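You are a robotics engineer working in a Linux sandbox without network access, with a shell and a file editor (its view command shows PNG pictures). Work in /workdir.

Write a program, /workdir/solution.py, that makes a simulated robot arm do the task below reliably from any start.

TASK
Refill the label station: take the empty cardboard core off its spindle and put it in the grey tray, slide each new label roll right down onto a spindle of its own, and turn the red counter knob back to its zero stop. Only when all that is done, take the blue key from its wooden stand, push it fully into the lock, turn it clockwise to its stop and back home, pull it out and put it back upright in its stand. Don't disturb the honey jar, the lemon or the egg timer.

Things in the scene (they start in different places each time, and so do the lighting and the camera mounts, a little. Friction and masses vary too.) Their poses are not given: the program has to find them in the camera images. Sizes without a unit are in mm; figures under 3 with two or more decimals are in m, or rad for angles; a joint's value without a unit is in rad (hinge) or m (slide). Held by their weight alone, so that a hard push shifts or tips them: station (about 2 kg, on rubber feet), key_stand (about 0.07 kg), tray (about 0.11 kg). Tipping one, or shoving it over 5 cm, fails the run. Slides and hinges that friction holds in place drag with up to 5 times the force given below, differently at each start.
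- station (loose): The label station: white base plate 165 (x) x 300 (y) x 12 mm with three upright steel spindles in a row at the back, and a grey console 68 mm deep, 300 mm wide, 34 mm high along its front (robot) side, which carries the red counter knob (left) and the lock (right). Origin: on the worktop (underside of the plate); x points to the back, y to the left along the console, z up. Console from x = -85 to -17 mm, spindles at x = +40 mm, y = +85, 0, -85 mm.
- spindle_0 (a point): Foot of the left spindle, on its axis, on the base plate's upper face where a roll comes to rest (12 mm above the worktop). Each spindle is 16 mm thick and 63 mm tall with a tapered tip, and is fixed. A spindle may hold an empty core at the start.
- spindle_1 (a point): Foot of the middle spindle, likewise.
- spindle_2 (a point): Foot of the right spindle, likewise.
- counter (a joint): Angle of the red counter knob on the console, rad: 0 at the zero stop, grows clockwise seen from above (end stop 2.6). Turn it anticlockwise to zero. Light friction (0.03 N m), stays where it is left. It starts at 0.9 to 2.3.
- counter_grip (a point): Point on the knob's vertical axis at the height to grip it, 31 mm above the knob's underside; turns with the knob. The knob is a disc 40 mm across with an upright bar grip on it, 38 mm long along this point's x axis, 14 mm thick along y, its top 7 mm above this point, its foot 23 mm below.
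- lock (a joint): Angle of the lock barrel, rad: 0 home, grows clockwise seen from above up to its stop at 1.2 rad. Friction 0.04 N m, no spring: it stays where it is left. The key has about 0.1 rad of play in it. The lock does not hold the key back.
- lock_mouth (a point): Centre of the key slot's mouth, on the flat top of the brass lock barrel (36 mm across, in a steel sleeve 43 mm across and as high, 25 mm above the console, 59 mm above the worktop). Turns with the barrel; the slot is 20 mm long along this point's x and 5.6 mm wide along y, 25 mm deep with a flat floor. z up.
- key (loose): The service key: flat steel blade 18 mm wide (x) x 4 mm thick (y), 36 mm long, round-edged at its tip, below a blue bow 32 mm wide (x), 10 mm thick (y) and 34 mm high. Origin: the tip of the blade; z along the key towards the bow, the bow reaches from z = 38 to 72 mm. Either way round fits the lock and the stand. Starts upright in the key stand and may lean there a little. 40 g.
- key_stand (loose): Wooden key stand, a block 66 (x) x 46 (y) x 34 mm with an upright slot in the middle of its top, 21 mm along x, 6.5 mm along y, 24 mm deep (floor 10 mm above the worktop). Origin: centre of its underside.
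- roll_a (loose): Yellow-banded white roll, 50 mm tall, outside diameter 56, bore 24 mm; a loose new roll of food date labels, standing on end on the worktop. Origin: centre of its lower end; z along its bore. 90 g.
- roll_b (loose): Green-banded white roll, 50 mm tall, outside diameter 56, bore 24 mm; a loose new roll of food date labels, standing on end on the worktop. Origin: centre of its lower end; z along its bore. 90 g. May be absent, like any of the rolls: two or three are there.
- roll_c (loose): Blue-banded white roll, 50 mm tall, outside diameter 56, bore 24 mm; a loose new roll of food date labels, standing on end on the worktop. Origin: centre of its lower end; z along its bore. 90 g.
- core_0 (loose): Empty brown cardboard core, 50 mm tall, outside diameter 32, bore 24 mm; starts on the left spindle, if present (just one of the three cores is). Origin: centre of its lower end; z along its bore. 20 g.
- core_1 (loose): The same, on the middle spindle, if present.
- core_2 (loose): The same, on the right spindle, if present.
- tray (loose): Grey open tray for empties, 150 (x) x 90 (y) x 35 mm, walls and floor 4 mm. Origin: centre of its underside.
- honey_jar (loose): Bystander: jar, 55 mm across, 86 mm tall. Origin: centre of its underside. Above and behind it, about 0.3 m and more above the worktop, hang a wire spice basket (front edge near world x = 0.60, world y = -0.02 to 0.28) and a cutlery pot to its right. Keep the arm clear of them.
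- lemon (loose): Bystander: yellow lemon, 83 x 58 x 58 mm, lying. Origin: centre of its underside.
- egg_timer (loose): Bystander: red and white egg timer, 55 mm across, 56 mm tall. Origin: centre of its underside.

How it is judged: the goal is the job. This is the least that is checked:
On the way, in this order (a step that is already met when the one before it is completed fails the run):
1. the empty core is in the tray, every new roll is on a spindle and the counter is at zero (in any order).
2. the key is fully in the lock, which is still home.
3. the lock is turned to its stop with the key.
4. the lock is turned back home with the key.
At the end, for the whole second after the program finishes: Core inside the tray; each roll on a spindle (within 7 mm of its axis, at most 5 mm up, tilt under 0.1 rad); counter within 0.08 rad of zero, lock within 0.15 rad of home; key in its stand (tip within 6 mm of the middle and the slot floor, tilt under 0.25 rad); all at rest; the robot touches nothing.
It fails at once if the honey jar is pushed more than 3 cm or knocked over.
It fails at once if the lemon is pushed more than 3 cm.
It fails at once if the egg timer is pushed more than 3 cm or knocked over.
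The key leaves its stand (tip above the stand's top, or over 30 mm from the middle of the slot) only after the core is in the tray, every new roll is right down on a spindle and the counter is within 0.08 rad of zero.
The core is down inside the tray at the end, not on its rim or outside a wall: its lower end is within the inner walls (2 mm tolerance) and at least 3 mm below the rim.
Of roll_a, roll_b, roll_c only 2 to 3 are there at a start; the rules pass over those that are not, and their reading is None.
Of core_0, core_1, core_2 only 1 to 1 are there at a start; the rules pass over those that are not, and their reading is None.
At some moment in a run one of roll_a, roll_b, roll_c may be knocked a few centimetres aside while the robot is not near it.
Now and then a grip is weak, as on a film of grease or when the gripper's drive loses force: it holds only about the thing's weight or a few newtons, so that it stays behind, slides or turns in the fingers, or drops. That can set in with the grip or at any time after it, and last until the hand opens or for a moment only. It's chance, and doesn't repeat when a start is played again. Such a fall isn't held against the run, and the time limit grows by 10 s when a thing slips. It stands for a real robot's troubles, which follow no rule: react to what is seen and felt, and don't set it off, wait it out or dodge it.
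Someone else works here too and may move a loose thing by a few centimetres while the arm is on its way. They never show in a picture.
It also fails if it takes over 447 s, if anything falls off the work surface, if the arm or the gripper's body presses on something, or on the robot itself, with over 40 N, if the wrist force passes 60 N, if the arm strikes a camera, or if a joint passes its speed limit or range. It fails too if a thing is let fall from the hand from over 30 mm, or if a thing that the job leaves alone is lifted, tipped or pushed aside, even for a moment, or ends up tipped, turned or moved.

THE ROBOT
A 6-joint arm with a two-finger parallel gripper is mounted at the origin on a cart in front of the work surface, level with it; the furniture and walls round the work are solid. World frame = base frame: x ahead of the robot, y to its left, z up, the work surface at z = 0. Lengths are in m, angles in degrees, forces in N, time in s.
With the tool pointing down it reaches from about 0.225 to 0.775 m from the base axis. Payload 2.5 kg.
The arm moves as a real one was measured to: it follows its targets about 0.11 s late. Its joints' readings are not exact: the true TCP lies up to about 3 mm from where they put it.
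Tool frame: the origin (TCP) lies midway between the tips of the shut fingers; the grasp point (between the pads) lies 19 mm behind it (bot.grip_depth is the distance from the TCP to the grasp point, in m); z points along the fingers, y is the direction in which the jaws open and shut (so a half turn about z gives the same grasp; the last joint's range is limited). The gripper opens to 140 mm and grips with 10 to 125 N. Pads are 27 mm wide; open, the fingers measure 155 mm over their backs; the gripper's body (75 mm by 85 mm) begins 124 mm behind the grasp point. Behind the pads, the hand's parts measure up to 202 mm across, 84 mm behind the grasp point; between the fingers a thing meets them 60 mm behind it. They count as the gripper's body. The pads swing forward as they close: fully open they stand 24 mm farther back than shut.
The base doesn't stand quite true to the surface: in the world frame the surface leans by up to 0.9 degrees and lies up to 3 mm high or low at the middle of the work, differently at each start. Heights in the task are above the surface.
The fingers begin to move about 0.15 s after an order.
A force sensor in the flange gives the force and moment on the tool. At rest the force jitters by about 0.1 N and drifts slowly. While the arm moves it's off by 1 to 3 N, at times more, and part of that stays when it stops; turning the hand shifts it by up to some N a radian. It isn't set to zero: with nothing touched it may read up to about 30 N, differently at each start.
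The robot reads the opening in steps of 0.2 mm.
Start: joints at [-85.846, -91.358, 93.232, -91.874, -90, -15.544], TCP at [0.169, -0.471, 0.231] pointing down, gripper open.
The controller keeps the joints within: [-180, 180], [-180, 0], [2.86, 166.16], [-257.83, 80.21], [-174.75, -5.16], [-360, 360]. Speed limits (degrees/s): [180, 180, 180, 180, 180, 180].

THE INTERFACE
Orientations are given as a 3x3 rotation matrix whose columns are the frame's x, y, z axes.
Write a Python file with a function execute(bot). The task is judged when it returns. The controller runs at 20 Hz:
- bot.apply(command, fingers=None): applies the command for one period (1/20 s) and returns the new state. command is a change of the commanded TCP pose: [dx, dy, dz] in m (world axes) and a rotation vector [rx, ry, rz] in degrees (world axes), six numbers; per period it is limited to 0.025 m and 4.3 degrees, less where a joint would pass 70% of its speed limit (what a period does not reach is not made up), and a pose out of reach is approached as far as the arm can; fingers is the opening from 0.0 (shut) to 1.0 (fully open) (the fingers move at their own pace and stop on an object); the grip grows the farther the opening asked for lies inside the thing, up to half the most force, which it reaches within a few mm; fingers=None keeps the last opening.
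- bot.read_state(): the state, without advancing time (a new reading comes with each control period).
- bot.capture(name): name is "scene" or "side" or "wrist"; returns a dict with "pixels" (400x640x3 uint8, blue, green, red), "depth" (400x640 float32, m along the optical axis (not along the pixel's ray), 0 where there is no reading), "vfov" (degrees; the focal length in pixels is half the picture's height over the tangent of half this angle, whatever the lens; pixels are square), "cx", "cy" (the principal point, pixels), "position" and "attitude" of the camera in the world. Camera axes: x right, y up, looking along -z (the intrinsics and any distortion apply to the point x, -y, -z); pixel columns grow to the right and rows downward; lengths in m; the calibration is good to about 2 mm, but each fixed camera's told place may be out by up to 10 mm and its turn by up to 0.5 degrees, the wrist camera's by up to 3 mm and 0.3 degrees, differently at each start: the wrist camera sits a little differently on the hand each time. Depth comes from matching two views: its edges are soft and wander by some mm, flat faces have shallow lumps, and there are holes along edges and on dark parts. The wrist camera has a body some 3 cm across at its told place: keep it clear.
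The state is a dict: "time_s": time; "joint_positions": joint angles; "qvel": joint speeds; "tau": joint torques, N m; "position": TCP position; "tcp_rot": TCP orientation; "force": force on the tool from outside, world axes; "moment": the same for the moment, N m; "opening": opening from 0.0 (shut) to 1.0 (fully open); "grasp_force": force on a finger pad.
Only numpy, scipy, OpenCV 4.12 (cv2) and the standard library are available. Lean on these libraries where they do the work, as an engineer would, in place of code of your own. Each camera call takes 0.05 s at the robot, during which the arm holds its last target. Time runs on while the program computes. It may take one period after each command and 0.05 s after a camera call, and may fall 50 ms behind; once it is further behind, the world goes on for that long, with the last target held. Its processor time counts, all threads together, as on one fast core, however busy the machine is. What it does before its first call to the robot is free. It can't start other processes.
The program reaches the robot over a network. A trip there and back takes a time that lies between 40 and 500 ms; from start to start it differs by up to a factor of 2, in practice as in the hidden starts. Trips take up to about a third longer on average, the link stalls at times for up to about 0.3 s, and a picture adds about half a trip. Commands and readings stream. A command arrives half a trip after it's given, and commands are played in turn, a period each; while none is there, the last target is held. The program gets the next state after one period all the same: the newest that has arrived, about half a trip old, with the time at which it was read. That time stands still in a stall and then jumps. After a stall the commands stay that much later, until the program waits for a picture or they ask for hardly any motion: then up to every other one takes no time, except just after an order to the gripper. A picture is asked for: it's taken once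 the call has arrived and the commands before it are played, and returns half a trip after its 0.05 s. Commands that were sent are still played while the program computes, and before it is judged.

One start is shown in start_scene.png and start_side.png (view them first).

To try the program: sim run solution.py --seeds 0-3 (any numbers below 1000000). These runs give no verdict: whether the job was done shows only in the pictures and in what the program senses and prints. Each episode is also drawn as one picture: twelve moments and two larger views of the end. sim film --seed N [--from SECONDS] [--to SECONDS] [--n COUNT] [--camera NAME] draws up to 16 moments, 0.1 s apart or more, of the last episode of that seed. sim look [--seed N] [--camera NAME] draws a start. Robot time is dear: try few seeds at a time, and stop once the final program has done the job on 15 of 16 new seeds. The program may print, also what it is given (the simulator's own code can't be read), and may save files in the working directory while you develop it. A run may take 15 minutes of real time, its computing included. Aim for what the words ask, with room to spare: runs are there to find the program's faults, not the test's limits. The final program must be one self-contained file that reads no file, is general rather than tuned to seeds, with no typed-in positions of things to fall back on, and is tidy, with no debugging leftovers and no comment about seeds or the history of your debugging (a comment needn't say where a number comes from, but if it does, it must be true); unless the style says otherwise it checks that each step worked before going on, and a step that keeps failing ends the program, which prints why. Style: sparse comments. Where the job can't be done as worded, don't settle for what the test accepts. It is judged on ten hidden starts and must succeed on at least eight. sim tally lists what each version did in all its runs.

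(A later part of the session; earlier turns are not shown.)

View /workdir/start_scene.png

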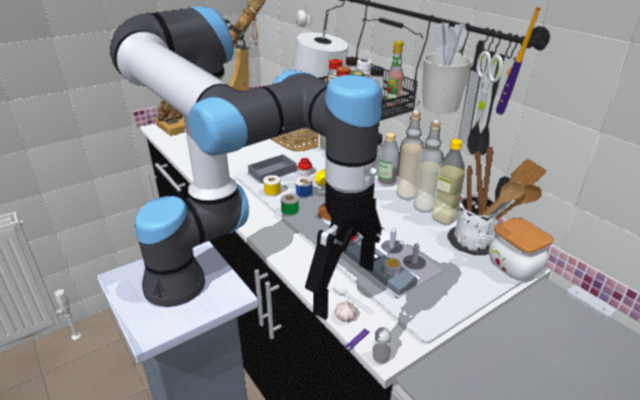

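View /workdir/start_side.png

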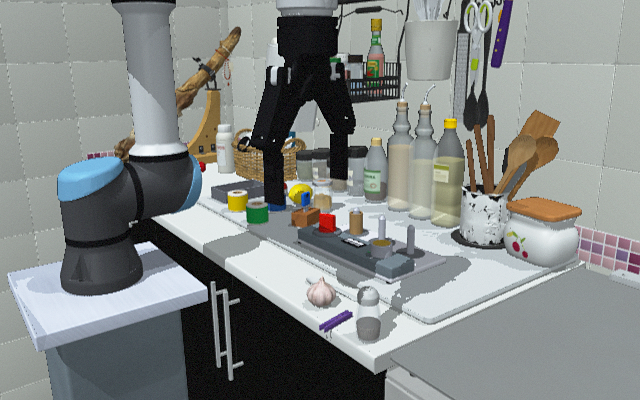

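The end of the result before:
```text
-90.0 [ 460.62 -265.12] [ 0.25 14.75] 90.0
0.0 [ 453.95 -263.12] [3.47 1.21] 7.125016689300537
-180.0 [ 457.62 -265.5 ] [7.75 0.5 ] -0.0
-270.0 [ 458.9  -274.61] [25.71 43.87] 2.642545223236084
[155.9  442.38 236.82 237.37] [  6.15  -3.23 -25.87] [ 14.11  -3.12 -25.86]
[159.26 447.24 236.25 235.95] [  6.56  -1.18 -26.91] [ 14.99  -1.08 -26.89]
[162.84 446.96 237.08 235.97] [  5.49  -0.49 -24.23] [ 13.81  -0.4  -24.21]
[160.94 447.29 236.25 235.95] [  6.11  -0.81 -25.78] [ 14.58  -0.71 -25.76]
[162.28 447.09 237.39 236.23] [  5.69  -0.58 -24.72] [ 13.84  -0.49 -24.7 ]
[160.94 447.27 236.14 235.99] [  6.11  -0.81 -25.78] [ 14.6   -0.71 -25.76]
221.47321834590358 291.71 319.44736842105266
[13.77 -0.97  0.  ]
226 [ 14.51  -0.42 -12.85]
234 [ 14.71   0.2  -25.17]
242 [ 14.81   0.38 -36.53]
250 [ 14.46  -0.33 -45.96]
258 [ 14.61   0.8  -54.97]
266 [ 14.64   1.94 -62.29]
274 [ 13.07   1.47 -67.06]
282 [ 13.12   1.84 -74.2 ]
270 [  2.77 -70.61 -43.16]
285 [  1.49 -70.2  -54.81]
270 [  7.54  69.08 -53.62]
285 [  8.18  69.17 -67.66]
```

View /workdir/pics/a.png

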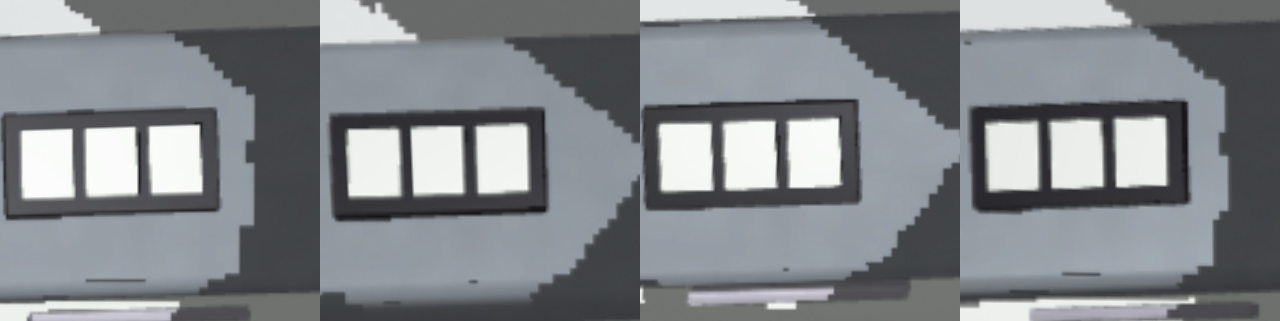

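```bash
cd /workdir; python3 -c "
import cv2,numpy as np
im=cv2.imread('pics/a.png');A=[];b=[]
for i,y in enumerate((-90,0,-180,-270)):
    g=im[:,320*i:320*i+320].mean(2);g[:100]=0;g[210:]=0;g[:,225:]=0
    m=cv2.morphologyEx((g>170).astype(np.uint8),cv2.MORPH_OPEN,np.ones((9,9)));c=np.argwhere(m).mean(0)*.25;print(y,c,m.sum())
    co,s=np.cos(np.radians(y)),np.sin(np.radians(y));A+=[[1,0,co,s],[0,1,s,-co]];b+=list(c)
w=np.linalg.lstsq(np.array(A),b,rcond=None);print(w[0],np.array(A)@w[0]-b)
"
```

```text
-90 [40.39029496 27.5760942 ] 10510
0 [40.07316652 29.29720659] 10131
-180 [38.71141945 27.42675498] 10342
-270 [38.4372702  29.06449369] 10063
[39.40303778 28.34113736  0.71253664 -0.95586909] [-0.03138808  0.05250653  0.0424079  -0.00020014 -0.02091831 -0.04148671
  0.00989849 -0.01081969]
```

```bash
cd /workdir; cat > solution.py <<'E'
"""Refill the label station, zero its counter and work the lock with the key.

Lengths are in mm and angles in degrees, in a frame levelled to the work surface.
A hand pose is (x, y, z, yaw, pitch): yaw is the heading of the tool's x axis, the side
the wrist camera is on, and pitch turns the hand about the direction the jaws move in.
"""
from collections import deque, namedtuple

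import cv2
import numpy as np
from scipy import ndimage
from scipy.optimize import least_squares
from scipy.spatial.transform import Rotation

DT = 0.05
TRIES = 4

FULL_OPENING = 140.0
PAD_HALF_WIDTH = 13.5
PAD_THICKNESS = 7.5
OPEN_PAD_Z = -24.0
FRONT = -180.0      # yaw with the camera on the robot's side, clear of the hanging basket
LOOK_X_MAX = 520.0
CLEAR_Z = 95.0      # above everything that stands on the board
WORK_X = (270.0, 700.0)
WORK_Y = (-500.0, 520.0)
SURVEY = [(490.0, y, 200.0, FRONT, 0.0) for y in (-220.0, 40.0, 300.0)]

LOCK_TO_KNOB = 185.0
SPINDLES = [(91.0, 90.0 + y) for y in (85.0, 0.0, -85.0)]     # from the lock, in station axes
PLATE_Z, SPINDLE_Z = 12.0, 75.0
KNOB_TOP_Z = 78.0
LOCK_Z, LOCK_FLOOR_Z, LOCK_TRAVEL, KEY_PLAY = 59.0, 34.0, 68.8, 5.7
STAND_Z, STAND_FLOOR_Z = 34.0, 10.0
TUBE_LENGTH, ROLL_WIDTH, CORE_WIDTH = 50.0, 56.0, 32.0
KEY_LENGTH, KEY_GRIP_Z, BOW_THICKNESS = 72.0, 41.0, 10.0

Spot = namedtuple("Spot", "xy heading")
Hold = namedtuple("Hold", "origin lean")    # a held thing's lower end and lean, in the tool frame


class Failed(Exception):
    """A step did not work."""


def wrap(angle, period=360.0):
    return (angle + period / 2) % period - period / 2


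def unit(heading):
    return np.array([np.cos(np.radians(heading)), np.sin(np.radians(heading))])


def turned(points, heading):
    c, s = unit(heading)
    return np.asarray(points, float) @ np.array([[c, s], [-s, c]])


def heading_of(vector):
    return np.degrees(np.arctan2(vector[1], vector[0]))


def front_yaw(heading):
    """Of the two yaws that lie along a line, the one nearer FRONT."""
    return FRONT + wrap(heading - FRONT, 180.0)


def tool_axes(yaw, pitch):
    return Rotation.from_euler("ZXY", [yaw, 180.0, pitch], degrees=True).as_matrix()


def pad_setback(opening):
    """How far the fingertips stand behind the TCP."""
    return -OPEN_PAD_Z * (opening / FULL_OPENING) ** 2.4


def fit_plane(points, start, bands):
    """z = a x + b y + c through those points that lie within narrowing bands of it."""
    rows = np.c_[points[:, :2], np.ones(len(points))]
    plane = np.asarray(start, float)
    for band in bands:
        near = np.abs(rows @ plane - points[:, 2]) < band
        if near.sum() < 50:
            return None
        plane = np.linalg.lstsq(rows[near], points[near, 2], rcond=None)[0]
    return plane


def circle(xy, radius, *heights):
    ring = xy + radius * unit(np.arange(0.0, 360.0, 10.0)).T
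    return np.vstack([np.c_[ring, np.full(len(ring), z)] for z in heights])


def box(xy, heading, length, width, *heights):
    corners = xy + turned([(a * length / 2, b * width / 2) for a in (-1, 1) for b in (-1, 1)], heading)
    return np.vstack([np.c_[corners, np.full(4, z)] for z in heights])


def long_axis(points):
    return heading_of(np.linalg.eigh(np.cov(points[:, :2].T))[1][:, 1])


def hull_distance(pixels, corners):
    """Signed distance of pixels outside the convex hull of the corners."""
    hull = corners[cv2.convexHull(corners.astype(np.float32), returnPoints=False).ravel()]
    edges = np.roll(hull, -1, axis=0) - hull
    normals = np.c_[edges[:, 1], -edges[:, 0]] / (np.linalg.norm(edges, axis=1)[:, None] + 1e-9)
    return (pixels @ normals.T - (hull * normals).sum(1)).max(1)


# Colour tests, as ratios so that they hold in shadow too.

def is_red(bgr):
    return np.maximum(bgr[..., 0], bgr[..., 1]) + 8 < 0.55 * bgr[..., 2]


def is_brown(bgr):
    """Wood, cardboard and brass."""
    return (bgr[..., 0] + 4 < 0.74 * bgr[..., 2]) & (bgr[..., 1] > 0.45 * bgr[..., 2])


def is_blue(bgr):
    return bgr[..., 2] + 8 < 0.55 * bgr[..., 0]


def is_black(bgr):
    return bgr.max(-1) < 24


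class View:
    """A wrist picture, with a point for each pixel."""

    def __init__(self, shot, eye, axes):
        self.bgr = shot["pixels"].astype(np.float32)
        self.eye, self.axes = eye, axes
        self.centre = np.array([shot["cx"], shot["cy"]])
        depth = shot["depth"] * 1000.0
        self.focal = depth.shape[0] / 2 / np.tan(np.radians(shot["vfov"]) / 2)
        self.hand = cv2.morphologyEx(is_black(self.bgr).astype(np.uint8), cv2.MORPH_OPEN, np.ones((7, 7)))
        self.hand = cv2.dilate(self.hand, np.ones((5, 5))) > 0
        smooth = cv2.medianBlur(depth, 3)
        self.valid = (smooth > 0) & ~self.hand
        self.flat = self.valid & (cv2.morphologyEx(smooth, cv2.MORPH_GRADIENT, np.ones((3, 3))) < 4.0)
        self.area = (smooth / self.focal) ** 2
        rows, cols = np.indices(depth.shape)
        self.xyz = eye + self.rays(cols, rows) * smooth[..., None]

    def rays(self, cols, rows):
        x, y = (cols - self.centre[0]) / self.focal, (self.centre[1] - rows) / self.focal
        return np.stack([x, y, -np.ones_like(x)], -1) @ self.axes.T

    def project(self, points):
        local = (points - self.eye) @ self.axes
        return self.centre + self.focal * local[..., :2] / local[..., 2:] * (-1, 1)

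    def reframe(self, origin, axes):
        self.xyz = (self.xyz - origin) @ axes
        self.eye, self.axes = (self.eye - origin) @ axes, axes.T @ self.axes

    def layer(self, low, high):
        x, y, z = np.moveaxis(self.xyz, -1, 0)
        return (self.valid & (z > low) & (z < high) & (x > WORK_X[0]) & (x < WORK_X[1])
                & (y > WORK_Y[0]) & (y < WORK_Y[1]))

    def distance(self, xy):
        return np.hypot(self.xyz[..., 0] - xy[0], self.xyz[..., 1] - xy[1])

    def blobs(self, mask, smallest, largest=np.inf):
        """Points of each connected patch with an area in the given range (mm^2), largest first."""
        count, labels = cv2.connectedComponents(mask.astype(np.uint8))
        areas = np.bincount(labels[mask], self.area[mask], count)
        return [self.xyz[labels == i] for i in np.argsort(-areas) if smallest < areas[i] < largest]

    def fit_outline(self, colour, model, guess):
        """Fit the outline of a convex model to a coloured patch; None if too little of it matches."""
        zoom, corners = 3, self.project(model(np.asarray(guess, float)))
        low = np.maximum(corners.min(0).astype(int) - 10, 0)
        high = np.minimum(corners.max(0).astype(int) + 11, self.bgr.shape[1::-1])
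        if (high - low < 12).any():
            return None
        window = np.s_[low[1]:high[1], low[0]:high[0]]
        patch = colour(cv2.resize(self.bgr[window], None, fx=zoom, fy=zoom)).astype(np.uint8)
        contours = cv2.findContours(patch, cv2.RETR_EXTERNAL, cv2.CHAIN_APPROX_NONE)[0]
        if not contours:
            return None
        edge = (np.vstack(contours)[::2, 0] + 0.5) / zoom - 0.5 + low
        col, row = np.round(edge).astype(int).T
        inside = ((edge > low + 0.5) & (edge < high - 1.5)).all(1)
        edge = edge[inside & ~self.hand[row, col] & (np.abs(hull_distance(edge, corners)) < 8)]
        if len(edge) < 30:
            return None

        def misfit(p):
            return hull_distance(edge, self.project(model(p[:-1]))) - p[-1]

        params = np.r_[guess, 0.0]
        for scale in (1.5, 0.5):
            params = least_squares(lambda p: np.r_[misfit(p), p[-1]], params, loss="cauchy",
                                   f_scale=scale, max_nfev=25, xtol=1e-5).x
        matched = (np.abs(misfit(params)) < 1.2).sum() * 2 / zoom
        perimeter = cv2.arcLength(cv2.convexHull(corners.astype(np.float32)), True)
        return params[:-1] if matched > 0.4 * perimeter and abs(params[-1]) < 2.0 else None


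def fingertip_error(view):
    """Where a view in the tool frame puts the wide open fingertips, less where they are."""
    grey = view.bgr.mean(2)

    def edge(profile):
        """Sub-pixel end of the black run that a profile starts with."""
        first = int(np.argmax(profile > 26))
        if not 2 < first < len(profile) - 3 or profile[first + 2] < 55:
            return np.nan
        black, lit = profile[first - 3], profile[first + 2]
        return first + 1.5 - ((profile[first - 1:first + 2] - black) / (lit - black)).sum()

    def reading(error):
        values = []
        for side in (-1, 1):
            tip = np.array([0.0, side * FULL_OPENING / 2, OPEN_PAD_Z]) + error
            inner = view.project(tip + np.outer(np.linspace(-7, 7, 15), (1, 0, 0)))
            front = view.project(tip + (PAD_HALF_WIDTH, 0, 0) + np.outer(np.linspace(2, 5, 5), (0, side, 0)))
            values.append((side, inner, front))
        return values

    error, reach = np.zeros(3), np.arange(-12, 13)
    for _ in range(2):
        columns, rows = [], []
        for side, inner, front in reading(error):
            columns.append(np.ma.median(np.ma.masked_invalid(
                [c - side * (edge(grey[r, c - side * reach]) - 12) - u
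                 for (u, _), (c, r) in zip(inner, np.round(inner).astype(int))])))
            rows += [r - (edge(grey[r - reach, c]) - 12) - v
                     for (_, v), (c, r) in zip(front, np.round(front).astype(int))]
        shifts = np.ma.array(columns + [np.ma.median(np.ma.masked_invalid(rows))]).filled(np.nan)
        if np.isnan(shifts).any():
            return None

        def seen(e):
            (_, left, front_left), (_, right, front_right) = reading(e)
            return np.array([left[:, 0].mean(), right[:, 0].mean(), np.r_[front_left, front_right][:, 1].mean()])

        target = seen(error) + shifts
        error = least_squares(lambda e: seen(e) - target, error).x
    return error


def find_knob(view):
    for top in view.blobs(view.layer(KNOB_TOP_Z - 4, KNOB_TOP_Z + 4) & is_red(view.bgr), 250, 800):
        xy = view.fit_outline(is_red, lambda p: circle(p, 20.0, 41.0, 48.0), top[:, :2].mean(0))
        if xy is not None:
            return Spot(xy, long_axis(top))
    return None


def find_locks(view):
    found = []
    for top in view.blobs(view.layer(LOCK_Z - 2.5, LOCK_Z + 2.5) & is_brown(view.bgr), 600, 1200):
        xy = view.fit_outline(is_brown, lambda p: circle(p, 18.0, LOCK_Z), top[:, :2].mean(0))
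        if xy is not None:
            found.append(xy)
    return found


def slot_heading(view, lock):
    """Direction in which a dark line through the lock's middle stands out most."""
    shade = np.log(view.bgr[..., 2] + 1)

    def level(heading, across):
        points = lock + turned([(a, b) for a in np.arange(-9, 9.1) for b in across], heading)
        pixels = view.project(np.c_[points, np.full(len(points), LOCK_Z)])
        return ndimage.map_coordinates(shade, pixels.T[::-1], order=1).mean()

    return max(np.arange(-90.0, 90.0), key=lambda h: level(h, (-4, -3.3, 3.3, 4)) - level(h, (-2.3, -1.6, 1.6, 2.3)))


class Station:
    def __init__(self, lock, knob):
        self.lock, self.knob = lock, knob.xy
        self.heading = heading_of(knob.xy - lock) - 90.0
        self.yaw = front_yaw(self.heading)
        self.counter = wrap(self.heading - knob.heading - 70.0, 180.0) + 70.0
        self.spindles = lock + turned(SPINDLES, self.heading)
        self.middle = (lock + knob.xy) / 2


def find_station(view):
    knob = find_knob(view)
    if knob is not None:
        for lock in find_locks(view):
            if abs(np.linalg.norm(knob.xy - lock) - LOCK_TO_KNOB) < 8:
                return Station(lock, knob)
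    return None


def spindle_load(view, xy):
    """What is on a spindle, "roll", "core" or None, and the height of its top."""
    radius, tall = view.distance(xy), view.layer(45, 130)
    roll = tall & view.flat & (radius > 20) & (radius < 27)
    if view.area[roll].sum() > 300:
        return "roll", np.median(view.xyz[roll][:, 2])
    core = tall & (radius < 21) & is_brown(view.bgr)
    if view.area[core].sum() > 120:
        return "core", np.percentile(view.xyz[core][:, 2], 75)
    return None, PLATE_Z


def find_rolls(view):
    """Centres of the rolls standing on the board, by the cardboard ring in their tops."""
    found = []
    top = view.layer(TUBE_LENGTH - 3, TUBE_LENGTH + 3)
    for ring in view.blobs(view.layer(TUBE_LENGTH - 10, TUBE_LENGTH + 3) & is_brown(view.bgr), 80, 800):
        guess, radius = cv2.minEnclosingCircle(ring[:, :2].astype(np.float32))
        if not 11 < radius < 20:
            continue
        xy = view.fit_outline(is_brown, lambda p: circle(p, 14.5, TUBE_LENGTH), guess)
        if xy is not None and all(np.linalg.norm(xy - other) > 20 for other in found):
            radius = view.distance(xy)
            if view.area[top & (radius > 17) & (radius < 27)].sum() > 700:
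                found.append(xy)
    return found


def find_tray(view):
    floor = cv2.morphologyEx(view.layer(2.0, 6.5).astype(np.uint8), cv2.MORPH_CLOSE, np.ones((3, 3)))
    floor = cv2.morphologyEx(floor, cv2.MORPH_OPEN, np.ones((9, 9))) > 0
    for points in view.blobs(floor & view.layer(0, 9), 4000, 14000):
        xy, (a, b), angle = cv2.minAreaRect(points[:, :2].astype(np.float32))
        if 95 < max(a, b) < 155 and 55 < min(a, b) < 95:
            return Spot(np.array(xy), angle if a > b else angle + 90.0)
    return None


def find_stand(view):
    for top in view.blobs(view.layer(STAND_Z - 2.5, STAND_Z + 2.5) & is_brown(view.bgr), 1200, 3400):
        xy, (a, b), angle = cv2.minAreaRect(top[:, :2].astype(np.float32))
        fit = view.fit_outline(is_brown, lambda p: box(p[:2], p[2], 66.0, 46.0, 0.0, STAND_Z),
                               (*xy, angle if a > b else angle + 90.0))
        if fit is not None:
            return Spot(fit[:2], fit[2])
    return None


def find_bow(view, xy, floor_z):
    """Middle and direction of the top of the key's bow, if the key stands on a slot's floor near xy."""
    top_z = floor_z + KEY_LENGTH
    near = is_blue(view.bgr) & (view.distance(xy) < 30)
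    for top in view.blobs(near & view.layer(top_z - 4, top_z + 3), 100, 500):
        return Spot(top[:, :2].mean(0), long_axis(top))
    return None


def free_yaw(view, xy, width, opening, tip_z, preferred):
    """The yaw that leaves the fingers room on both sides of an upright thing."""
    radius = view.distance(xy)
    others = view.xyz[view.flat & view.layer(tip_z - 8, 130) & (radius > width / 2 + 4) & (radius < 110)][::3]
    reach = np.where(others[:, 2] > tip_z + 55, opening / 2 + 35, opening / 2 + PAD_THICKNESS)

    def merit(yaw):
        x, y = np.abs(turned(others[:, :2] - xy, -yaw)).T
        gaps = np.sort(np.r_[np.maximum(x - PAD_HALF_WIDTH, y - reach), [12.0] * 4])
        return gaps[3] - 0.02 * abs(yaw - preferred)

    return max(FRONT + np.arange(-90.0, 91.0, 5.0), key=merit)


def held_tube(view, tcp, axes, width):
    """How a roll sits between the fingers; None if it isn't there."""
    local = (view.xyz - tcp) @ axes
    between = (view.valid & (np.abs(local[..., 0]) < 45) & (np.abs(local[..., 1]) < width / 2 - 3)
               & (local[..., 2] > -62) & (local[..., 2] < 5))
    points = local[between & view.flat]
    if len(points) < 500:
        return None
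    plane = fit_plane(points, (0, 0, np.median(points[:, 2])), (15, 6, 3, 1.5))
    if plane is None:
        return None
    up = np.array([plane[0], 0, -1]) / np.hypot(plane[0], 1)
    along = np.array([-up[2], 0, up[0]])
    face = points[np.abs(points[:, :2] @ plane[:2] + plane[2] - points[:, 2]) < 2]

    def ring(p):
        flat = circle(p, 14.5, 0.0)
        return tcp + ((0, 0, plane[2]) + np.outer(flat[:, 0], along) + np.outer(flat[:, 1], (0, 1, 0))) @ axes.T

    centre = view.fit_outline(is_brown, ring, (((face - (0, 0, plane[2])) @ along).mean(), 0.0))
    if centre is None:
        return None
    top = (0, centre[1], plane[2]) + centre[0] * along
    return Hold(top - TUBE_LENGTH * up, np.degrees(np.arctan(plane[0])))


class Arm:
    """Motion, touch and sight, all in the levelled frame."""

    def __init__(self, bot):
        self.bot = bot
        self.state = bot.read_state()
        self.sent = (1000.0 * np.array(self.state["position"]), np.array(self.state["tcp_rot"]))
        self.table = (np.zeros(3), np.eye(3))
        self.pose = np.r_[self.sent[0], heading_of(self.sent[1][:, 0]), 0.0]
        self.fingers = FULL_OPENING
        self.wrenches = deque(maxlen=5)
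        self.delays = deque([0.5], maxlen=4)
        self.camera_errors = []

    @property
    def time(self):
        return self.state["time_s"]

    @property
    def opening(self):
        return self.state["opening"] * FULL_OPENING

    @property
    def squeeze(self):
        return self.state["grasp_force"]

    def reached(self):
        """The pose as last read."""
        origin, axes = self.table
        yaw = heading_of(axes.T @ self.state["tcp_rot"][:, 1]) + 90.0
        return np.r_[(1000.0 * self.state["position"] - origin) @ axes,
                     self.pose[3] + wrap(yaw - self.pose[3]), self.pose[4]]

    def step(self, pose):
        origin, axes = self.table
        position, rotation = origin + axes @ pose[:3], axes @ tool_axes(*pose[3:])
        turn = Rotation.from_matrix(rotation @ self.sent[1].T).as_rotvec(degrees=True)
        self.state = self.bot.apply(np.r_[(position - self.sent[0]) / 1000.0, turn], self.fingers / FULL_OPENING)
        self.sent, self.pose = (position, rotation), np.array(pose, float)
        self.wrenches.append(np.r_[self.state["force"], self.state["moment"]])

    def wait(self, seconds):
        end = self.time + seconds
        while self.time < end:
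            self.step(self.pose)

    def settle(self):
        """Wait until the readings show the last command."""
        start = self.time
        while self.time < start + max(self.delays) + 0.25:
            self.step(self.pose)
            if np.abs(self.reached() - self.pose).max() < 0.1 and np.abs(self.state["qvel"]).max() < 0.3:
                break
        return self.time - start

    def path(self, goal, speed, turn_speed):
        change = np.asarray(goal, float) - self.pose
        seconds = max(np.linalg.norm(change[:3]) / speed, np.linalg.norm(change[3:]) / turn_speed)
        return self.pose.copy(), change, seconds

    def move(self, goal, speed=170.0, turn_speed=50.0):
        start, change, seconds = self.path(goal, speed, turn_speed)
        seconds = max(seconds, np.sqrt(np.linalg.norm(change[:3]) / 150.0), 2 * DT)
        for t in np.linspace(0, 1, int(seconds / DT) + 2)[1:]:
            self.step(start + change * t * t * (3 - 2 * t))

    def shifted(self, **values):
        pose = self.pose.copy()
        for name, value in values.items():
            pose[("x", "y", "z", "yaw", "pitch").index(name)] = value
        return pose

    def wrench(self):
        return np.mean(self.wrenches, axis=0)

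    def tare(self):
        self.settle()
        self.wait(0.25)
        return self.wrench()

    def feel(self, goal, zero, speed=10.0, turn_speed=6.0, force=8.0, torque=np.inf):
        """Move until the load passes a limit, and stay where it did. True if it did."""
        start, change, seconds = self.path(goal, speed, turn_speed)
        shares = deque(np.linspace(0, 1, int(seconds / DT) + 2)[1:])
        end = np.inf
        while self.time < end:
            self.step(start + change * shares.popleft() if shares else self.pose)
            if not shares:
                end = min(end, self.time + max(self.delays) + 0.25)
            load = np.mean(list(self.wrenches)[-2:], axis=0) - zero
            if np.linalg.norm(load[:3]) > force or abs(load[5]) > torque:
                share = np.clip((self.reached() - start) @ change / (change @ change + 1e-9), 0, 1)
                self.move(start + change * share, speed=100.0)
                self.wait(max(self.delays))
                return True
            if not shares and np.abs(self.reached() - self.pose).max() < 0.05:
                break
        return False

    def set_fingers(self, opening):
        """Order an opening and wait until the fingers stand still."""
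        self.fingers = float(np.clip(opening, 0.0, FULL_OPENING))
        start, last, since = self.time, self.opening, self.time
        while self.time < start + 3.0:
            self.step(self.pose)
            if abs(self.opening - last) > 0.25:
                last, since = self.opening, self.time
            arrived = abs(self.opening - self.fingers) < 0.5
            if self.time > since + 0.15 and (arrived or self.time > start + max(self.delays) + 0.3):
                break

    def grip(self, width, force):
        """Close gently on a thing and tighten to about the force. False if it isn't there."""
        self.set_fingers(width + 2.0)
        while self.fingers > width - 6.0 and self.squeeze < force:
            self.fingers -= 0.1
            self.step(self.pose)
        self.wait(max(self.delays))
        print("   grip", round(self.fingers, 1), round(self.opening, 1), round(self.squeeze, 1))
        return self.squeeze > 0.5 and abs(self.opening - width) < 3.0

    def look(self, level=True):
        """Take a wrist picture. The board in it sets the frame, and open fingertips the camera's place."""
        self.settle()
        shot = self.bot.capture("wrist")
        self.state = self.bot.read_state()
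        tcp, axes = 1000.0 * self.state["position"], self.state["tcp_rot"]
        view = View(shot, (1000.0 * shot["position"] - tcp) @ axes, axes.T @ shot["attitude"])
        if self.opening > FULL_OPENING - 0.3 and len(self.camera_errors) < 7:
            error = fingertip_error(view)
            if error is not None and np.linalg.norm(error) < 9.0:
                self.camera_errors.append(error)
        error = np.median(self.camera_errors, axis=0) if self.camera_errors else np.zeros(3)
        origin, table_axes = self.table
        view.reframe(error + (origin - tcp) @ axes, axes.T @ table_axes)
        if level:
            self.level(view)
        return view

    def level(self, view):
        board = view.xyz[view.flat & view.layer(-10, 10) & (view.xyz[..., 0] > 400)][::7]
        plane = fit_plane(board, (0, 0, np.median(board[:, 2])), (5, 3, 1.5, 1.5)) if len(board) > 500 else None
        if plane is None:
            return
        origin = np.array([0, 0, plane[2]])
        axes = Rotation.align_vectors([[-plane[0], -plane[1], 1]], [[0, 0, 1]])[0].as_matrix()
        view.reframe(origin, axes)
        self.pose[:3] = (self.pose[:3] - origin) @ axes
        self.table = (self.table[0] + self.table[1] @ origin, self.table[1] @ axes)

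    def tool_frame(self):
        origin, axes = self.table
        return (1000.0 * self.state["position"] - origin) @ axes, axes.T @ self.state["tcp_rot"]


def carry_pose(hold, xy, z, yaw):
    """The hand pose that puts a held thing upright with its lower end at xy, z."""
    return np.r_[np.r_[xy, z] - tool_axes(yaw, hold.lean) @ hold.origin, yaw, hold.lean]


class Job:
    def __init__(self, bot):
        self.arm = Arm(bot)
        self.station = self.tray = self.stand = None
        self.rolls = []

    def say(self, text):
        print(f"[{self.arm.time:5.1f} s] {text}")

    def travel(self, pose):
        """Up, across and down to a pose."""
        arm = self.arm
        height = max(CLEAR_Z, min(arm.pose[2], pose[2]))
        if arm.pose[2] < height - 1:
            arm.move(arm.shifted(z=height))
        arm.move(np.r_[pose[:2], max(pose[2], height), pose[3:]])
        if pose[2] < height:
            arm.move(pose)

    def look_at(self, xy, z=110.0, yaw=FRONT, ahead=35.0, fingers=None):
        """Look at a place from close by, with the place ahead of the fingers, on the camera's side."""
        x, y = xy - ahead * unit(yaw)
        if y > -100.0:
            x = min(x, LOOK_X_MAX)
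        if fingers is not None and self.arm.pose[2] >= CLEAR_Z - 1:
            self.arm.fingers = fingers
        self.travel(np.array([x, y, z, yaw, 0.0]))
        if fingers is not None:
            self.arm.set_fingers(fingers)
        return self.arm.look()

    def survey(self):
        arm = self.arm
        self.rolls = []
        for pose in SURVEY:
            self.travel(np.array(pose))
            arm.delays.append(arm.settle())
            view = arm.look()
            self.station = find_station(view) or self.station
            self.tray = find_tray(view) or self.tray
            self.stand = find_stand(view) or self.stand
            for xy in find_rolls(view):
                self.rolls = [other for other in self.rolls if np.linalg.norm(other - xy) > 50] + [xy]
        print("   ", np.round(arm.camera_errors, 2), arm.delays, self.rolls, self.tray, self.stand, vars(self.station))
        if not (self.station and self.tray and self.stand):
            raise Failed("the station, the tray or the key stand is not to be seen")

    def see_station(self, z=110.0, ahead=55.0, fingers=None):
        for rise in (0.0, 60.0):
            view = self.look_at(self.station.middle, z + rise, self.station.yaw, ahead, fingers)
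            station = find_station(view)
            if station:
                self.station = station
                print("    station", station.lock.round(2), station.knob.round(2), round(station.heading, 2), round(station.counter, 1))
                return view
        raise Failed("lost sight of the station")

    def spindle_loads(self):
        view = self.see_station(z=150.0, ahead=75.0, fingers=FULL_OPENING)
        loads = [spindle_load(view, xy) for xy in self.station.spindles]
        print("    loads", loads)
        return view, loads

    def reach_down(self, pose, opening, top_z):
        """Lower the open fingers round a thing whose top is at top_z."""
        arm = self.arm
        arm.fingers = opening
        self.travel(np.r_[pose[:2], max(top_z + 8, pose[2]), pose[3:]])
        arm.set_fingers(opening)
        if arm.feel(pose, arm.tare(), speed=35.0, force=7.0):
            arm.move(arm.shifted(z=CLEAR_Z))
            raise Failed("the fingers met something on the way down")

    def let_go(self, margin=10.0):
        arm = self.arm
        arm.set_fingers(arm.opening + margin)
        arm.move(arm.shifted(z=max(CLEAR_Z, arm.pose[2] + 45.0)))

    def zero_counter(self):
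        arm = self.arm
        self.see_station(fingers=FULL_OPENING)
        station = self.station
        self.reach_down(np.r_[station.knob, KNOB_TOP_Z - 23.0, station.yaw - station.counter, 0.0], 34.0, KNOB_TOP_Z)
        arm.grip(14.0, 15.0)
        arm.move(arm.shifted(yaw=station.yaw - 7.0), turn_speed=35.0)
        hit = arm.feel(arm.shifted(yaw=station.yaw + 7.0), arm.tare(), turn_speed=4.0, force=30.0, torque=0.2)
        print("    knob", hit, arm.pose[3] - station.yaw, arm.opening)
        self.let_go()

    def remove_core(self):
        arm = self.arm
        view, loads = self.spindle_loads()
        xy = self.station.spindles[[kind for kind, _ in loads].index("core")]
        fit = view.fit_outline(is_brown, lambda p: circle(p, 16.0, PLATE_Z, PLATE_Z + TUBE_LENGTH), xy)
        print("    core", xy, fit)
        xy = xy if fit is None else fit
        self.reach_down(np.r_[xy, PLATE_Z + 18.0, self.station.yaw, 0.0], 52.0, SPINDLE_Z)
        arm.grip(CORE_WIDTH, 12.0)
        arm.move(arm.shifted(z=CLEAR_Z + 18.0), speed=60.0)
        view = self.look_at(self.tray.xy, CLEAR_Z + 18.0, front_yaw(self.tray.heading), 50.0)
        self.tray = find_tray(view) or self.tray
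        print("    tray", find_tray(view))
        self.travel(np.r_[self.tray.xy, 65.0, front_yaw(self.tray.heading), 0.0])
        arm.feel(arm.shifted(z=4.0 + 18.0 + 1.0), arm.tare(), speed=25.0, force=5.0)
        self.let_go()

    def load_roll(self, xy, spindle):
        arm = self.arm
        view = self.look_at(xy, fingers=FULL_OPENING)
        xy = min(find_rolls(view), key=lambda r: np.linalg.norm(r - xy))
        yaw = free_yaw(view, xy, ROLL_WIDTH, 72.0, 18.0, self.station.yaw)
        print("    roll", xy, yaw)
        self.reach_down(np.r_[xy, 16.0, yaw, 0.0], 72.0, TUBE_LENGTH)
        arm.grip(ROLL_WIDTH, 12.0)
        arm.move(arm.shifted(z=CLEAR_Z + 16.0), speed=80.0)
        view = self.see_station(z=CLEAR_Z + 16.0)
        hold = held_tube(view, *arm.tool_frame(), ROLL_WIDTH)
        print("    hold", hold)
        hold = hold or Hold(np.array([0, 0, 16.0]), 0.0)
        xy, yaw = self.station.spindles[spindle], self.station.yaw
        self.travel(carry_pose(hold, xy, SPINDLE_Z + 6.0, yaw))
        zero = arm.tare()
        a = arm.feel(carry_pose(hold, xy, SPINDLE_Z - 12.0, yaw), zero, speed=15.0)
        b = arm.feel(carry_pose(hold, xy, PLATE_Z + 4.0, yaw), zero, speed=35.0)
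        c = arm.feel(carry_pose(hold, xy, PLATE_Z - 1.5, yaw), arm.tare(), speed=3.0, force=4.0)
        print("    seat", a, b, c, arm.pose[2] - hold.origin[2])
        self.let_go(8.0)

    def insert_key(self, hold, xy, yaw, top_z, floor_z):
        arm = self.arm
        self.travel(carry_pose(hold, xy, top_z + 3.0, yaw))
        arm.look(level=False)
        zero = arm.tare()
        a = arm.feel(carry_pose(hold, xy, top_z - 4.0, yaw), zero, speed=2.5, force=6.0)
        print("    enter", a, arm.pose[2] - hold.origin[2], (arm.wrench() - zero).round(2))
        if a:
            raise Failed("missed")
        b = arm.feel(carry_pose(hold, xy, floor_z + 3.0, yaw), zero, speed=12.0, force=12.0)
        print("    mid", b, (arm.wrench() - zero).round(2))
        c = arm.feel(carry_pose(hold, xy, floor_z - 2.0, yaw), arm.tare(), speed=2.0, force=4.0)
        print("    floor", c, arm.pose[2] - hold.origin[2], (arm.wrench() - zero).round(2))

    def work_lock(self):
        arm = self.arm
        view = self.look_at(self.stand.xy, yaw=front_yaw(self.stand.heading), ahead=60.0, fingers=FULL_OPENING)
        self.stand = find_stand(view)
        bow = find_bow(view, self.stand.xy, STAND_FLOOR_Z)
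        print("    stand", self.stand, bow)
        yaw = front_yaw(self.stand.heading)
        xy = self.stand.xy + unit(yaw) * ((bow.xy - self.stand.xy) @ unit(yaw))
        self.reach_down(np.r_[xy, STAND_FLOOR_Z + KEY_GRIP_Z, yaw, 0.0], 34.0, STAND_FLOOR_Z + KEY_LENGTH)
        arm.grip(BOW_THICKNESS, 18.0)
        hold = Hold(np.array([0, 0, KEY_GRIP_Z]), 0.0)
        arm.move(arm.shifted(z=CLEAR_Z + KEY_GRIP_Z), speed=50.0)
        view = self.see_station(z=CLEAR_Z + KEY_GRIP_Z)
        yaw = self.station.yaw
        view = self.look_at(self.station.lock, LOCK_Z + 10 + KEY_GRIP_Z, yaw, 28.0)
        lock = find_locks(view)[0]
        print("    lock", lock, slot_heading(view, lock))
        self.insert_key(hold, lock, yaw, LOCK_Z, LOCK_FLOOR_Z)
        arm.move(arm.shifted(z=arm.pose[2] + 0.5))
        arm.move(arm.shifted(yaw=yaw - LOCK_TRAVEL + 3.0), turn_speed=25.0)
        hit = arm.feel(arm.shifted(yaw=yaw - LOCK_TRAVEL - KEY_PLAY - 8.0), arm.tare(), turn_speed=4.0, force=30.0, torque=0.2)
        print("    stop", hit, arm.pose[3] - yaw, arm.opening)
        arm.look(level=False)
        arm.move(arm.shifted(yaw=yaw - 3.0), turn_speed=25.0)
        hit = arm.feel(arm.shifted(yaw=yaw + KEY_PLAY + 8.0), arm.tare(), turn_speed=4.0, force=30.0, torque=0.2)
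        print("    home", hit, arm.pose[3] - yaw, arm.opening)
        arm.move(arm.shifted(yaw=yaw))
        arm.move(arm.shifted(z=LOCK_Z + 10 + KEY_GRIP_Z), speed=25.0)
        view = self.look_at(self.station.lock, LOCK_Z + 10 + KEY_GRIP_Z, yaw, 28.0)
        print("    lock", find_locks(view), slot_heading(view, lock))
        arm.move(arm.shifted(z=CLEAR_Z + KEY_GRIP_Z))
        yaw = front_yaw(self.stand.heading)
        view = self.look_at(self.stand.xy, CLEAR_Z + KEY_GRIP_Z, yaw, 60.0)
        self.stand = find_stand(view)
        print("    stand", self.stand)
        self.insert_key(hold, self.stand.xy, front_yaw(self.stand.heading), STAND_Z, STAND_FLOOR_Z)
        self.let_go(20.0)
        view = self.look_at(self.stand.xy, yaw=yaw, ahead=60.0, fingers=FULL_OPENING)
        print("    end", find_stand(view), find_bow(view, self.stand.xy, STAND_FLOOR_Z))

    def run(self):
        self.survey()
        self.zero_counter()
        self.say("counter")
        self.remove_core()
        self.say("core")
        for xy, spindle in zip(self.rolls, (2, 0, 1)):
            self.load_roll(xy, spindle)
            self.say("roll")
        self.spindle_loads()
        self.work_lock()


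def execute(bot):
    job = Job(bot)
    try:
        job.run()
        job.say("done")
    except Failed as why:
        job.say(f"stopped: {why}")
E
cat > dev/rec.py <<'E'
"""Development wrapper: runs solution.py and records pictures and states."""
import sys, time, pickle, traceback, importlib.util, numpy as np
class Rec:
    def __init__(s,bot): s.b=bot; s.log=[]; s.shots=[]; s.grip_depth=bot.grip_depth; s.tc=0
    def read_state(s): return s.b.read_state()
    def apply(s,c,f=None):
        st=s.b.apply(c,f); s.log.append((np.array(c),f,st)); return st
    def capture(s,n):
        t=time.time(); c=s.b.capture(n); s.tc+=time.time()-t
        s.shots.append(dict(c,name=n,state=s.b.read_state())); return c
def load():
    sp=importlib.util.spec_from_file_location('sol','/workdir/solution.py'); m=importlib.util.module_from_spec(sp); sp.loader.exec_module(m); return m
def run(bot,fn):
    np.set_printoptions(precision=2,suppress=True,linewidth=200,legacy='1.25')
    r=Rec(bot); t=time.time(); tag=time.strftime('%H%M')+'_%03d'%(abs(bot.read_state()['force'][0])*1000%1000)
    try: fn(r)
    except Exception: print(traceback.format_exc())
    print('tag',tag,'shots',len(r.shots),'real',round(time.time()-t),'in captures',round(r.tc))
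    pickle.dump((r.shots,r.log),open('/workdir/data/%s.pkl'%tag,'wb'))
def execute(bot): run(bot,load().execute)
E
cat > dev/off.py <<'E'
import sys,pickle,time;sys.path.insert(0,'/workdir');sys.path.insert(0,'/workdir/dev')
import numpy as np,cv2
import solution as S
np.set_printoptions(precision=2,suppress=True,linewidth=200,legacy='1.25')
class Fake:
    def __init__(s,shots): s.shots=shots; s.i=0
    def read_state(s): return s.shots[s.i]['state']
    def capture(s,n): return s.shots[s.i]
def views(tag,only=None):
    shots,log=pickle.load(open('/workdir/data/%s.pkl'%tag,'rb'))
    f=Fake(shots); arm=S.Arm(f); arm.settle=lambda:0
    for i,c in enumerate(shots):
        if c['name']!='wrist' or (only is not None and i>5 and i not in only): continue
        f.i=i; v=arm.look()
        if only is None or i in only: yield i,arm,v
E
cat > dev/t1.py <<'E'
from off import *
for i,arm,v in views('s3'):
    t=time.time();st=S.find_station(v)
    print(i,arm.camera_errors[-1],'st',st and (st.lock,st.knob,np.linalg.norm(st.lock-st.knob).round(2),round(st.heading,2),round(st.counter,1),S.slot_heading(v,st.lock),[S.spindle_load(v,p) for p in st.spindles]))
    if st:
        for p in st.spindles:
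            k=v.layer(72,80)&(v.distance(p)<12)
            if k.sum()>20: print('    sp',S.turned(v.xyz[k][:,:2].mean(0)-st.lock,-st.heading))
    sd=S.find_stand(v)
    print('    ',S.find_rolls(v),S.find_tray(v),sd,sd and S.find_bow(v,sd.xy,10),round(time.time()-t,2))
E
python3 dev/t1.py
```

```text
0 [ 1.08 -0.84 -1.74] st None
     [] None Spot(xy=array([441.96,  31.05]), heading=161.0172606627579) Spot(xy=array([442.36,  29.14]), heading=163.22664293400197) 0.36
1 [ 1.09 -0.83 -1.75] st None
     [] None Spot(xy=array([441.95,  31.03]), heading=161.04110305429674) Spot(xy=array([441.74,  29.31]), heading=162.34436138500837) 0.27
2 [ 1.09 -0.84 -1.75] st None
     [array([431.26, 257.39]), array([423.32, 144.94]), array([507.84, 191.58])] None Spot(xy=array([444.24,  31.93]), heading=160.92453465544037) Spot(xy=array([444.1,  32.4]), heading=160.02286282252484) 0.17
3 [ 1.08 -0.82 -1.75] st None
     [array([425.18, 146.18]), array([509.71, 192.82]), array([433.09, 258.72])] Spot(xy=array([499.37, 370.72]), heading=3.373991012573242) Spot(xy=array([446.17,  32.82]), heading=160.84642471314413) None 0.13
6 [ 1.09 -0.86 -1.74] st None
     [array([425.14, 146.63]), array([433.06, 259.11]), array([509.67, 193.23])] Spot(xy=array([499.49, 371.38]), heading=2.3912718296051025) None None 0.25
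7 [ 1.09 -0.82 -1.78] st None
     [array([432.1 , 258.23]), array([508.68, 192.38]), array([424.16, 145.73])] Spot(xy=array([498.22, 377.79]), heading=2.938981771469116) Spot(xy=array([445.03,  32.57]), heading=160.73135754668814) Spot(xy=array([444.79,  34.2 ]), heading=161.83865579068944) 0.17
8 [ 1.1  -0.82 -1.77] st None
     [array([507.59, 191.79]), array([423.04, 145.11])] None Spot(xy=array([444.  ,  32.13]), heading=160.9580259720172) Spot(xy=array([442.99,  32.33]), heading=161.13902512804535) 0.12
9 [ 1.1  -0.82 -1.77] st None
     [array([423.18, 145.49])] None Spot(xy=array([444.01,  32.35]), heading=160.9905385450919) Spot(xy=array([444.19,  31.01]), heading=160.50193790533896) 0.11
10 [ 1.1  -0.82 -1.77] st None
     [] None None None 0.11
11 [ 1.1  -0.82 -1.77] st None
     [] None None None 0.07
12 [ 1.1  -0.82 -1.77] st None
     [] None None None 0.11
13 [ 1.1  -0.82 -1.77] st None
     [] None None None 0.07
14 [ 1.1  -0.82 -1.77] st None
     [] None None None 0.13
15 [ 1.1  -0.82 -1.77] st None
     [] None None None 0.16
16 [ 1.1  -0.82 -1.77] st None
     [] None Spot(xy=array([442.75,  31.49]), heading=160.98109403730774) Spot(xy=array([442.84,  29.42]), heading=164.02522433745528) 0.35
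```

```bash
cd /workdir; cat > dev/t2.py <<'E'
from off import *
for i,arm,v in views('s3',[0,10,12,13,14]):
    k=S.find_knob(v); l=S.find_locks(v); print(i,k,l, k and l and np.linalg.norm(k.xy-l[0]))
    print([ (len(b),b.mean(0)) for b in v.blobs(v.layer(74,82)&S.is_red(v.bgr),20)],[ (len(b),b.mean(0)) for b in v.blobs(v.layer(56.5,61.5)&S.is_brown(v.bgr),100)])
E
python3 dev/t2.py
```

```text
0 Spot(xy=array([ 457.35, -183.79]), heading=85.38539356869583) [array([ 462.84, -353.35])] 169.6501547689707
[(633, array([ 456.72, -186.23,   77.74]))] [(1161, array([ 462.78, -353.35,   59.09])), (319, array([ 544.87, -176.18,   59.71])), (202, array([596.72,  74.74,  59.04]))]
10 Spot(xy=array([ 457.58, -183.43]), heading=84.9277933036833) [] []
[(1005, array([ 458.13, -185.98,   77.61]))] [(1272, array([ 462.96, -344.62,   59.17])), (432, array([ 546.44, -179.04,   59.59]))]
12 Spot(xy=array([ 457.38, -183.77]), heading=83.9835222902037) [array([ 462.91, -353.24])] 169.5544296287036
[(1205, array([ 456.66, -185.16,   77.74]))] [(2154, array([ 462.67, -353.21,   59.19])), (446, array([ 545.93, -176.64,   59.73]))]
13 Spot(xy=array([ 457.31, -183.6 ]), heading=85.0841082905736) [array([ 462.61, -353.31])] 169.78830290847864
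[(1225, array([ 458.34, -183.33,   77.48]))] [(1206, array([ 462.5 , -350.43,   59.11])), (495, array([ 548.26, -175.76,   59.62]))]
14 Spot(xy=array([ 456.95, -183.96]), heading=86.14064883882553) [array([ 462.46, -353.39])] 169.51944677427926
[(1295, array([ 456.12, -185.87,   77.67]))] [(2263, array([ 462.27, -353.42,   59.24])), (331, array([ 539.4 , -176.87,   59.57]))]
```

```bash
cd /workdir; sed -i 's/^LOCK_TO_KNOB = 185.0/LOCK_TO_KNOB = 170.0/' solution.py; python3 dev/t1.py | grep -A3 "st (" | grep -v Spot
```

```text
0 [ 1.08 -0.84 -1.74] st (array([ 462.84, -353.35]), array([ 457.35, -183.79]), 169.65, 1.85, 96.5, 2.0, [('core', 60.87294377101476), (None, 12.0), (None, 12.0)])
    sp [ 90.63 174.03]
    sp [89.41 89.86]
    sp [89.27  6.54]
--
1 [ 1.09 -0.83 -1.75] st (array([ 462.82, -353.36]), array([ 457.36, -183.82]), 169.63, 1.85, 98.2, 2.0, [('core', 61.09170311604299), (None, 12.0), (None, 12.0)])
    sp [ 90.48 174.2 ]
    sp [89.58 90.15]
    sp [89.75  6.24]
--
12 [ 1.1  -0.82 -1.77] st (array([ 462.91, -353.24]), array([ 457.4 , -183.78]), 169.55, 1.87, 97.9, 2.0, [('core', 61.52129990448327), (None, 12.0), (None, 12.0)])
    sp [ 89.62 174.32]
    sp [89.67 90.15]
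     [] None None None 0.25
13 [ 1.1  -0.82 -1.77] st (array([ 462.62, -353.31]), array([ 457.32, -183.61]), 169.78, 1.79, 96.7, 2.0, [('core', 61.594767914707894), (None, 12.0), (None, 12.0)])
    sp [ 90.64 175.07]
    sp [90.45 91.19]
    sp [90.16  7.45]
--
14 [ 1.1  -0.82 -1.77] st (array([ 462.48, -353.4 ]), array([ 456.97, -183.97]), 169.52, 1.86, 95.7, 2.0, [('core', 61.32551572446559), (None, 12.0), (None, 12.0)])
    sp [89.31 89.61]
     [] None None None 0.22
15 [ 1.1  -0.82 -1.77] st (array([ 462.47, -353.39]), array([ 456.97, -183.97]), 169.51, 1.86, 95.5, 2.0, [('core', 61.513698487127776), (None, 12.0), (None, 12.0)])
    sp [ 89.41 173.84]
     [] None None None 0.23
16 [ 1.1  -0.82 -1.77] st None
```

```bash
cd /workdir; sed -i 's/^SPINDLES = \[(91.0,/SPINDLES = [(90.0,/' solution.py; time sim run dev/rec.py --seeds 1-2
```

```text
seed 1: ran (125.48 s, 6.39 s of it while the program computed)
  peaks (forces smoothed over 0.04 s; joint_speed as a share of its limit): {'wrist_N': 16.52, 'joint_speed': 0.54}; upsets: ['roll_b knocked at 44.1 s']
  printed:
    numpy/ma/core.py:2896: UserWarning: Warning: converting a masked element to nan.
      _data = np.array(data, dtype=dtype, copy=copy,
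        [] deque([0.5, 0.5, 0.5, 0.4582999999999995], maxlen=4) [array([439.63, 123.8 ]), array([512.45, 194.21])] Spot(xy=array([484.94, 362.31]), heading=2.9838950634002686) Spot(xy=array([464.03,  29.95]), heading=175.38520999347324) {'lock': array([ 484.98, -303.7 ]), 'knob': array([ 460.85, -135.48]), 'heading': 8.162332664228202, 'yaw': -171.8376673357718, 'counter': 121.00420865280759, 'spindles': array([[ 549.22, -117.69],
           [ 561.29, -201.83],
           [ 573.36, -285.97]]), 'middle': array([ 472.92, -219.59])}
        station [ 485.62 -303.84] [ 461.37 -135.73] 8.21 120.5
       grip 12.1 12.9 23.5
        knob True 1.1731838698212016 12.947999999999997
    [ 31.8 s] counter
        station [ 484.93 -305.63] [ 459.14 -137.81] 8.74 -2.2
        loads [(None, 12.0), ('core', 61.15910271916075), (None, 12.0)]
        core [ 560.21 -203.  ] [ 561.21 -203.  ]
       grip 29.0 29.9 22.3
        tray Spot(xy=array([484.95, 362.07]), heading=3.0706684589385986)
    [ 52.3 s] core
        roll [438.09 123.25] -170.0
       grip 53.3 54.1 20.7
        station [ 484.95 -305.5 ] [ 459.06 -137.63] 8.77 0.2
        hold Hold(origin=array([-0.31, -2.77, 16.59]), lean=0.1070106127505001)
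        seat False False True 11.741833291008948
    [ 76.7 s] roll
        roll [468.52 257.31] -170.0
       grip 55.0 55.8 19.4
        station [ 484.95 -305.48] [ 459.06 -137.64] 8.77 0.3
        hold Hold(origin=array([-1.31, -2.76, 17.95]), lean=0.2838095766204357)
        seat False False True 12.217152126064349
    [102.7 s] roll
        station [ 485.05 -305.58] [ 459.2  -137.73] 8.76 -1.2
        loads [('roll', 62.332819924607485), (None, 12.0), ('roll', 62.37169901527447)]
        stand Spot(xy=array([461.24,  29.05]), heading=175.2759754013029) Spot(xy=array([459.68,  29.27]), heading=173.36515734964456)
       grip 7.9 9.0 28.0
        station [ 484.98 -305.46] [ 459.05 -137.66] 8.78 -1.9
        lock [ 483.9  -305.53] 9.0
        enter True 59.00526624446577 [-1.1  -0.21  3.74  0.2   0.15  0.01]
    [123.8 s] stopped: missed
    tag 0647_236 shots 15 real 494 in captures 210
seed 2: ran (183.54 s, 5.08 s of it while the program computed)
  peaks (forces smoothed over 0.04 s; joint_speed as a share of its limit): {'wrist_N': 21.05, 'joint_speed': 0.54}; upsets: ['roll_a was moved 19 mm at 12.7 s', 'roll_b knocked at 69.4 s']
  printed:
        [[-1.13 -0.14  0.09]
     [-1.08 -0.17 -0.04]
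     [-1.12 -0.15  0.1 ]] deque([0.5, 0.6750000000000003, 0.6666999999999996, 0.6916999999999991], maxlen=4) [array([427.62, 129.09]), array([511.08, 184.08])] Spot(xy=array([492.27, 373.42]), heading=2.8716506958007812) Spot(xy=array([485.76,  41.8 ]), heading=154.66054734625268) {'lock': array([ 454.4 , -340.08]), 'knob': array([ 474.4, -170.7]), 'heading': -6.731890274384057, 'yaw': -186.73189027438406, 'counter': 98.8337924327177, 'spindles': array([[ 564.29, -176.84],
           [ 554.33, -261.26],
           [ 544.37, -345.67]]), 'middle': array([ 464.4 , -255.39])}
        station [ 454.37 -340.4 ] [ 474.25 -171.08] -6.7 99.4
       grip 11.6 12.8 29.6
        knob True 0.8700145376312491 12.781999999999998
    [ 33.1 s] counter
        station [ 454.23 -340.34] [ 474.05 -171.05] -6.68 0.4
        loads [(None, 12.0), ('core', 61.426805409004864), (None, 12.0)]
        core [ 554.09 -261.41] [ 555.34 -261.38]
       grip 28.7 29.7 26.8
        tray Spot(xy=array([483.43, 371.47]), heading=3.2580442428588867)
    [ 56.5 s] core
        roll [443.7  120.14] -195.0
       grip 54.0 54.8 23.3
        station [ 454.37 -340.42] [ 474.21 -171.07] -6.68 -1.5
        hold Hold(origin=array([-0.22, -0.08, 16.16]), lean=0.16384045113980358)
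        seat False False True 12.587967306539635
    [ 82.7 s] roll
        roll [480.05 221.17] -185.0
       grip 54.3 55.3 24.9
        station [ 454.28 -340.4 ] [ 474.21 -171.08] -6.72 -1.5
        hold Hold(origin=array([-0.37, -0.08, 16.11]), lean=0.1253042097940628)
        seat False False True 12.531000988323271
    [111.2 s] roll
        station [ 454.23 -340.29] [ 474.09 -171.01] -6.69 0.5
        loads [('roll', 62.59138910155933), (None, 12.0), ('roll', 62.574310118358824)]
        stand Spot(xy=array([484.53,  41.58]), heading=154.8821752202398) Spot(xy=array([483.83,  42.01]), heading=152.95820630222536)
       grip 7.5 8.8 34.3
        station [ 454.33 -340.37] [ 474.16 -171.03] -6.68 -1.1
        lock [ 453.91 -340.07] -7.0
        enter False 55.0 [-0.51 -0.23  0.68  0.01 -0.01 -0.  ]
        mid False [-0.22  0.47  0.11 -0.   -0.   -0.  ]
        floor True 34.2925251321044 [ 0.28 -0.71  1.77 -0.06 -0.06 -0.01]
        stop True -77.39164350600618 8.798
        home True 8.655106399977484 8.798
        lock [array([ 454.01, -339.95])] -7.0
        stand Spot(xy=array([484.53,  41.5 ]), heading=154.77557849298245)
        enter False 30.0 [ 0.17  0.13 -0.93 -0.02  0.01  0.  ]
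        mid False [ 0.35  0.45 -0.38 -0.01  0.01  0.  ]
        floor True 9.962370334748542 [ 0.69  0.42  0.84 -0.03 -0.12  0.  ]
        end Spot(xy=array([484.61,  41.46]), heading=154.86257886243092) Spot(xy=array([482.88,  38.34]), heading=154.39530768083264)
    [181.5 s] done
    tag 0647_386 shots 20 real 583 in captures 208
seed 1 drawn, picture: /workdir/pics/film_6_1.png
seed 2 drawn, picture: /workdir/pics/film_6_2.png
2 run

real	11m6.180s
user	0m0.136s
sys	0m0.083s
```

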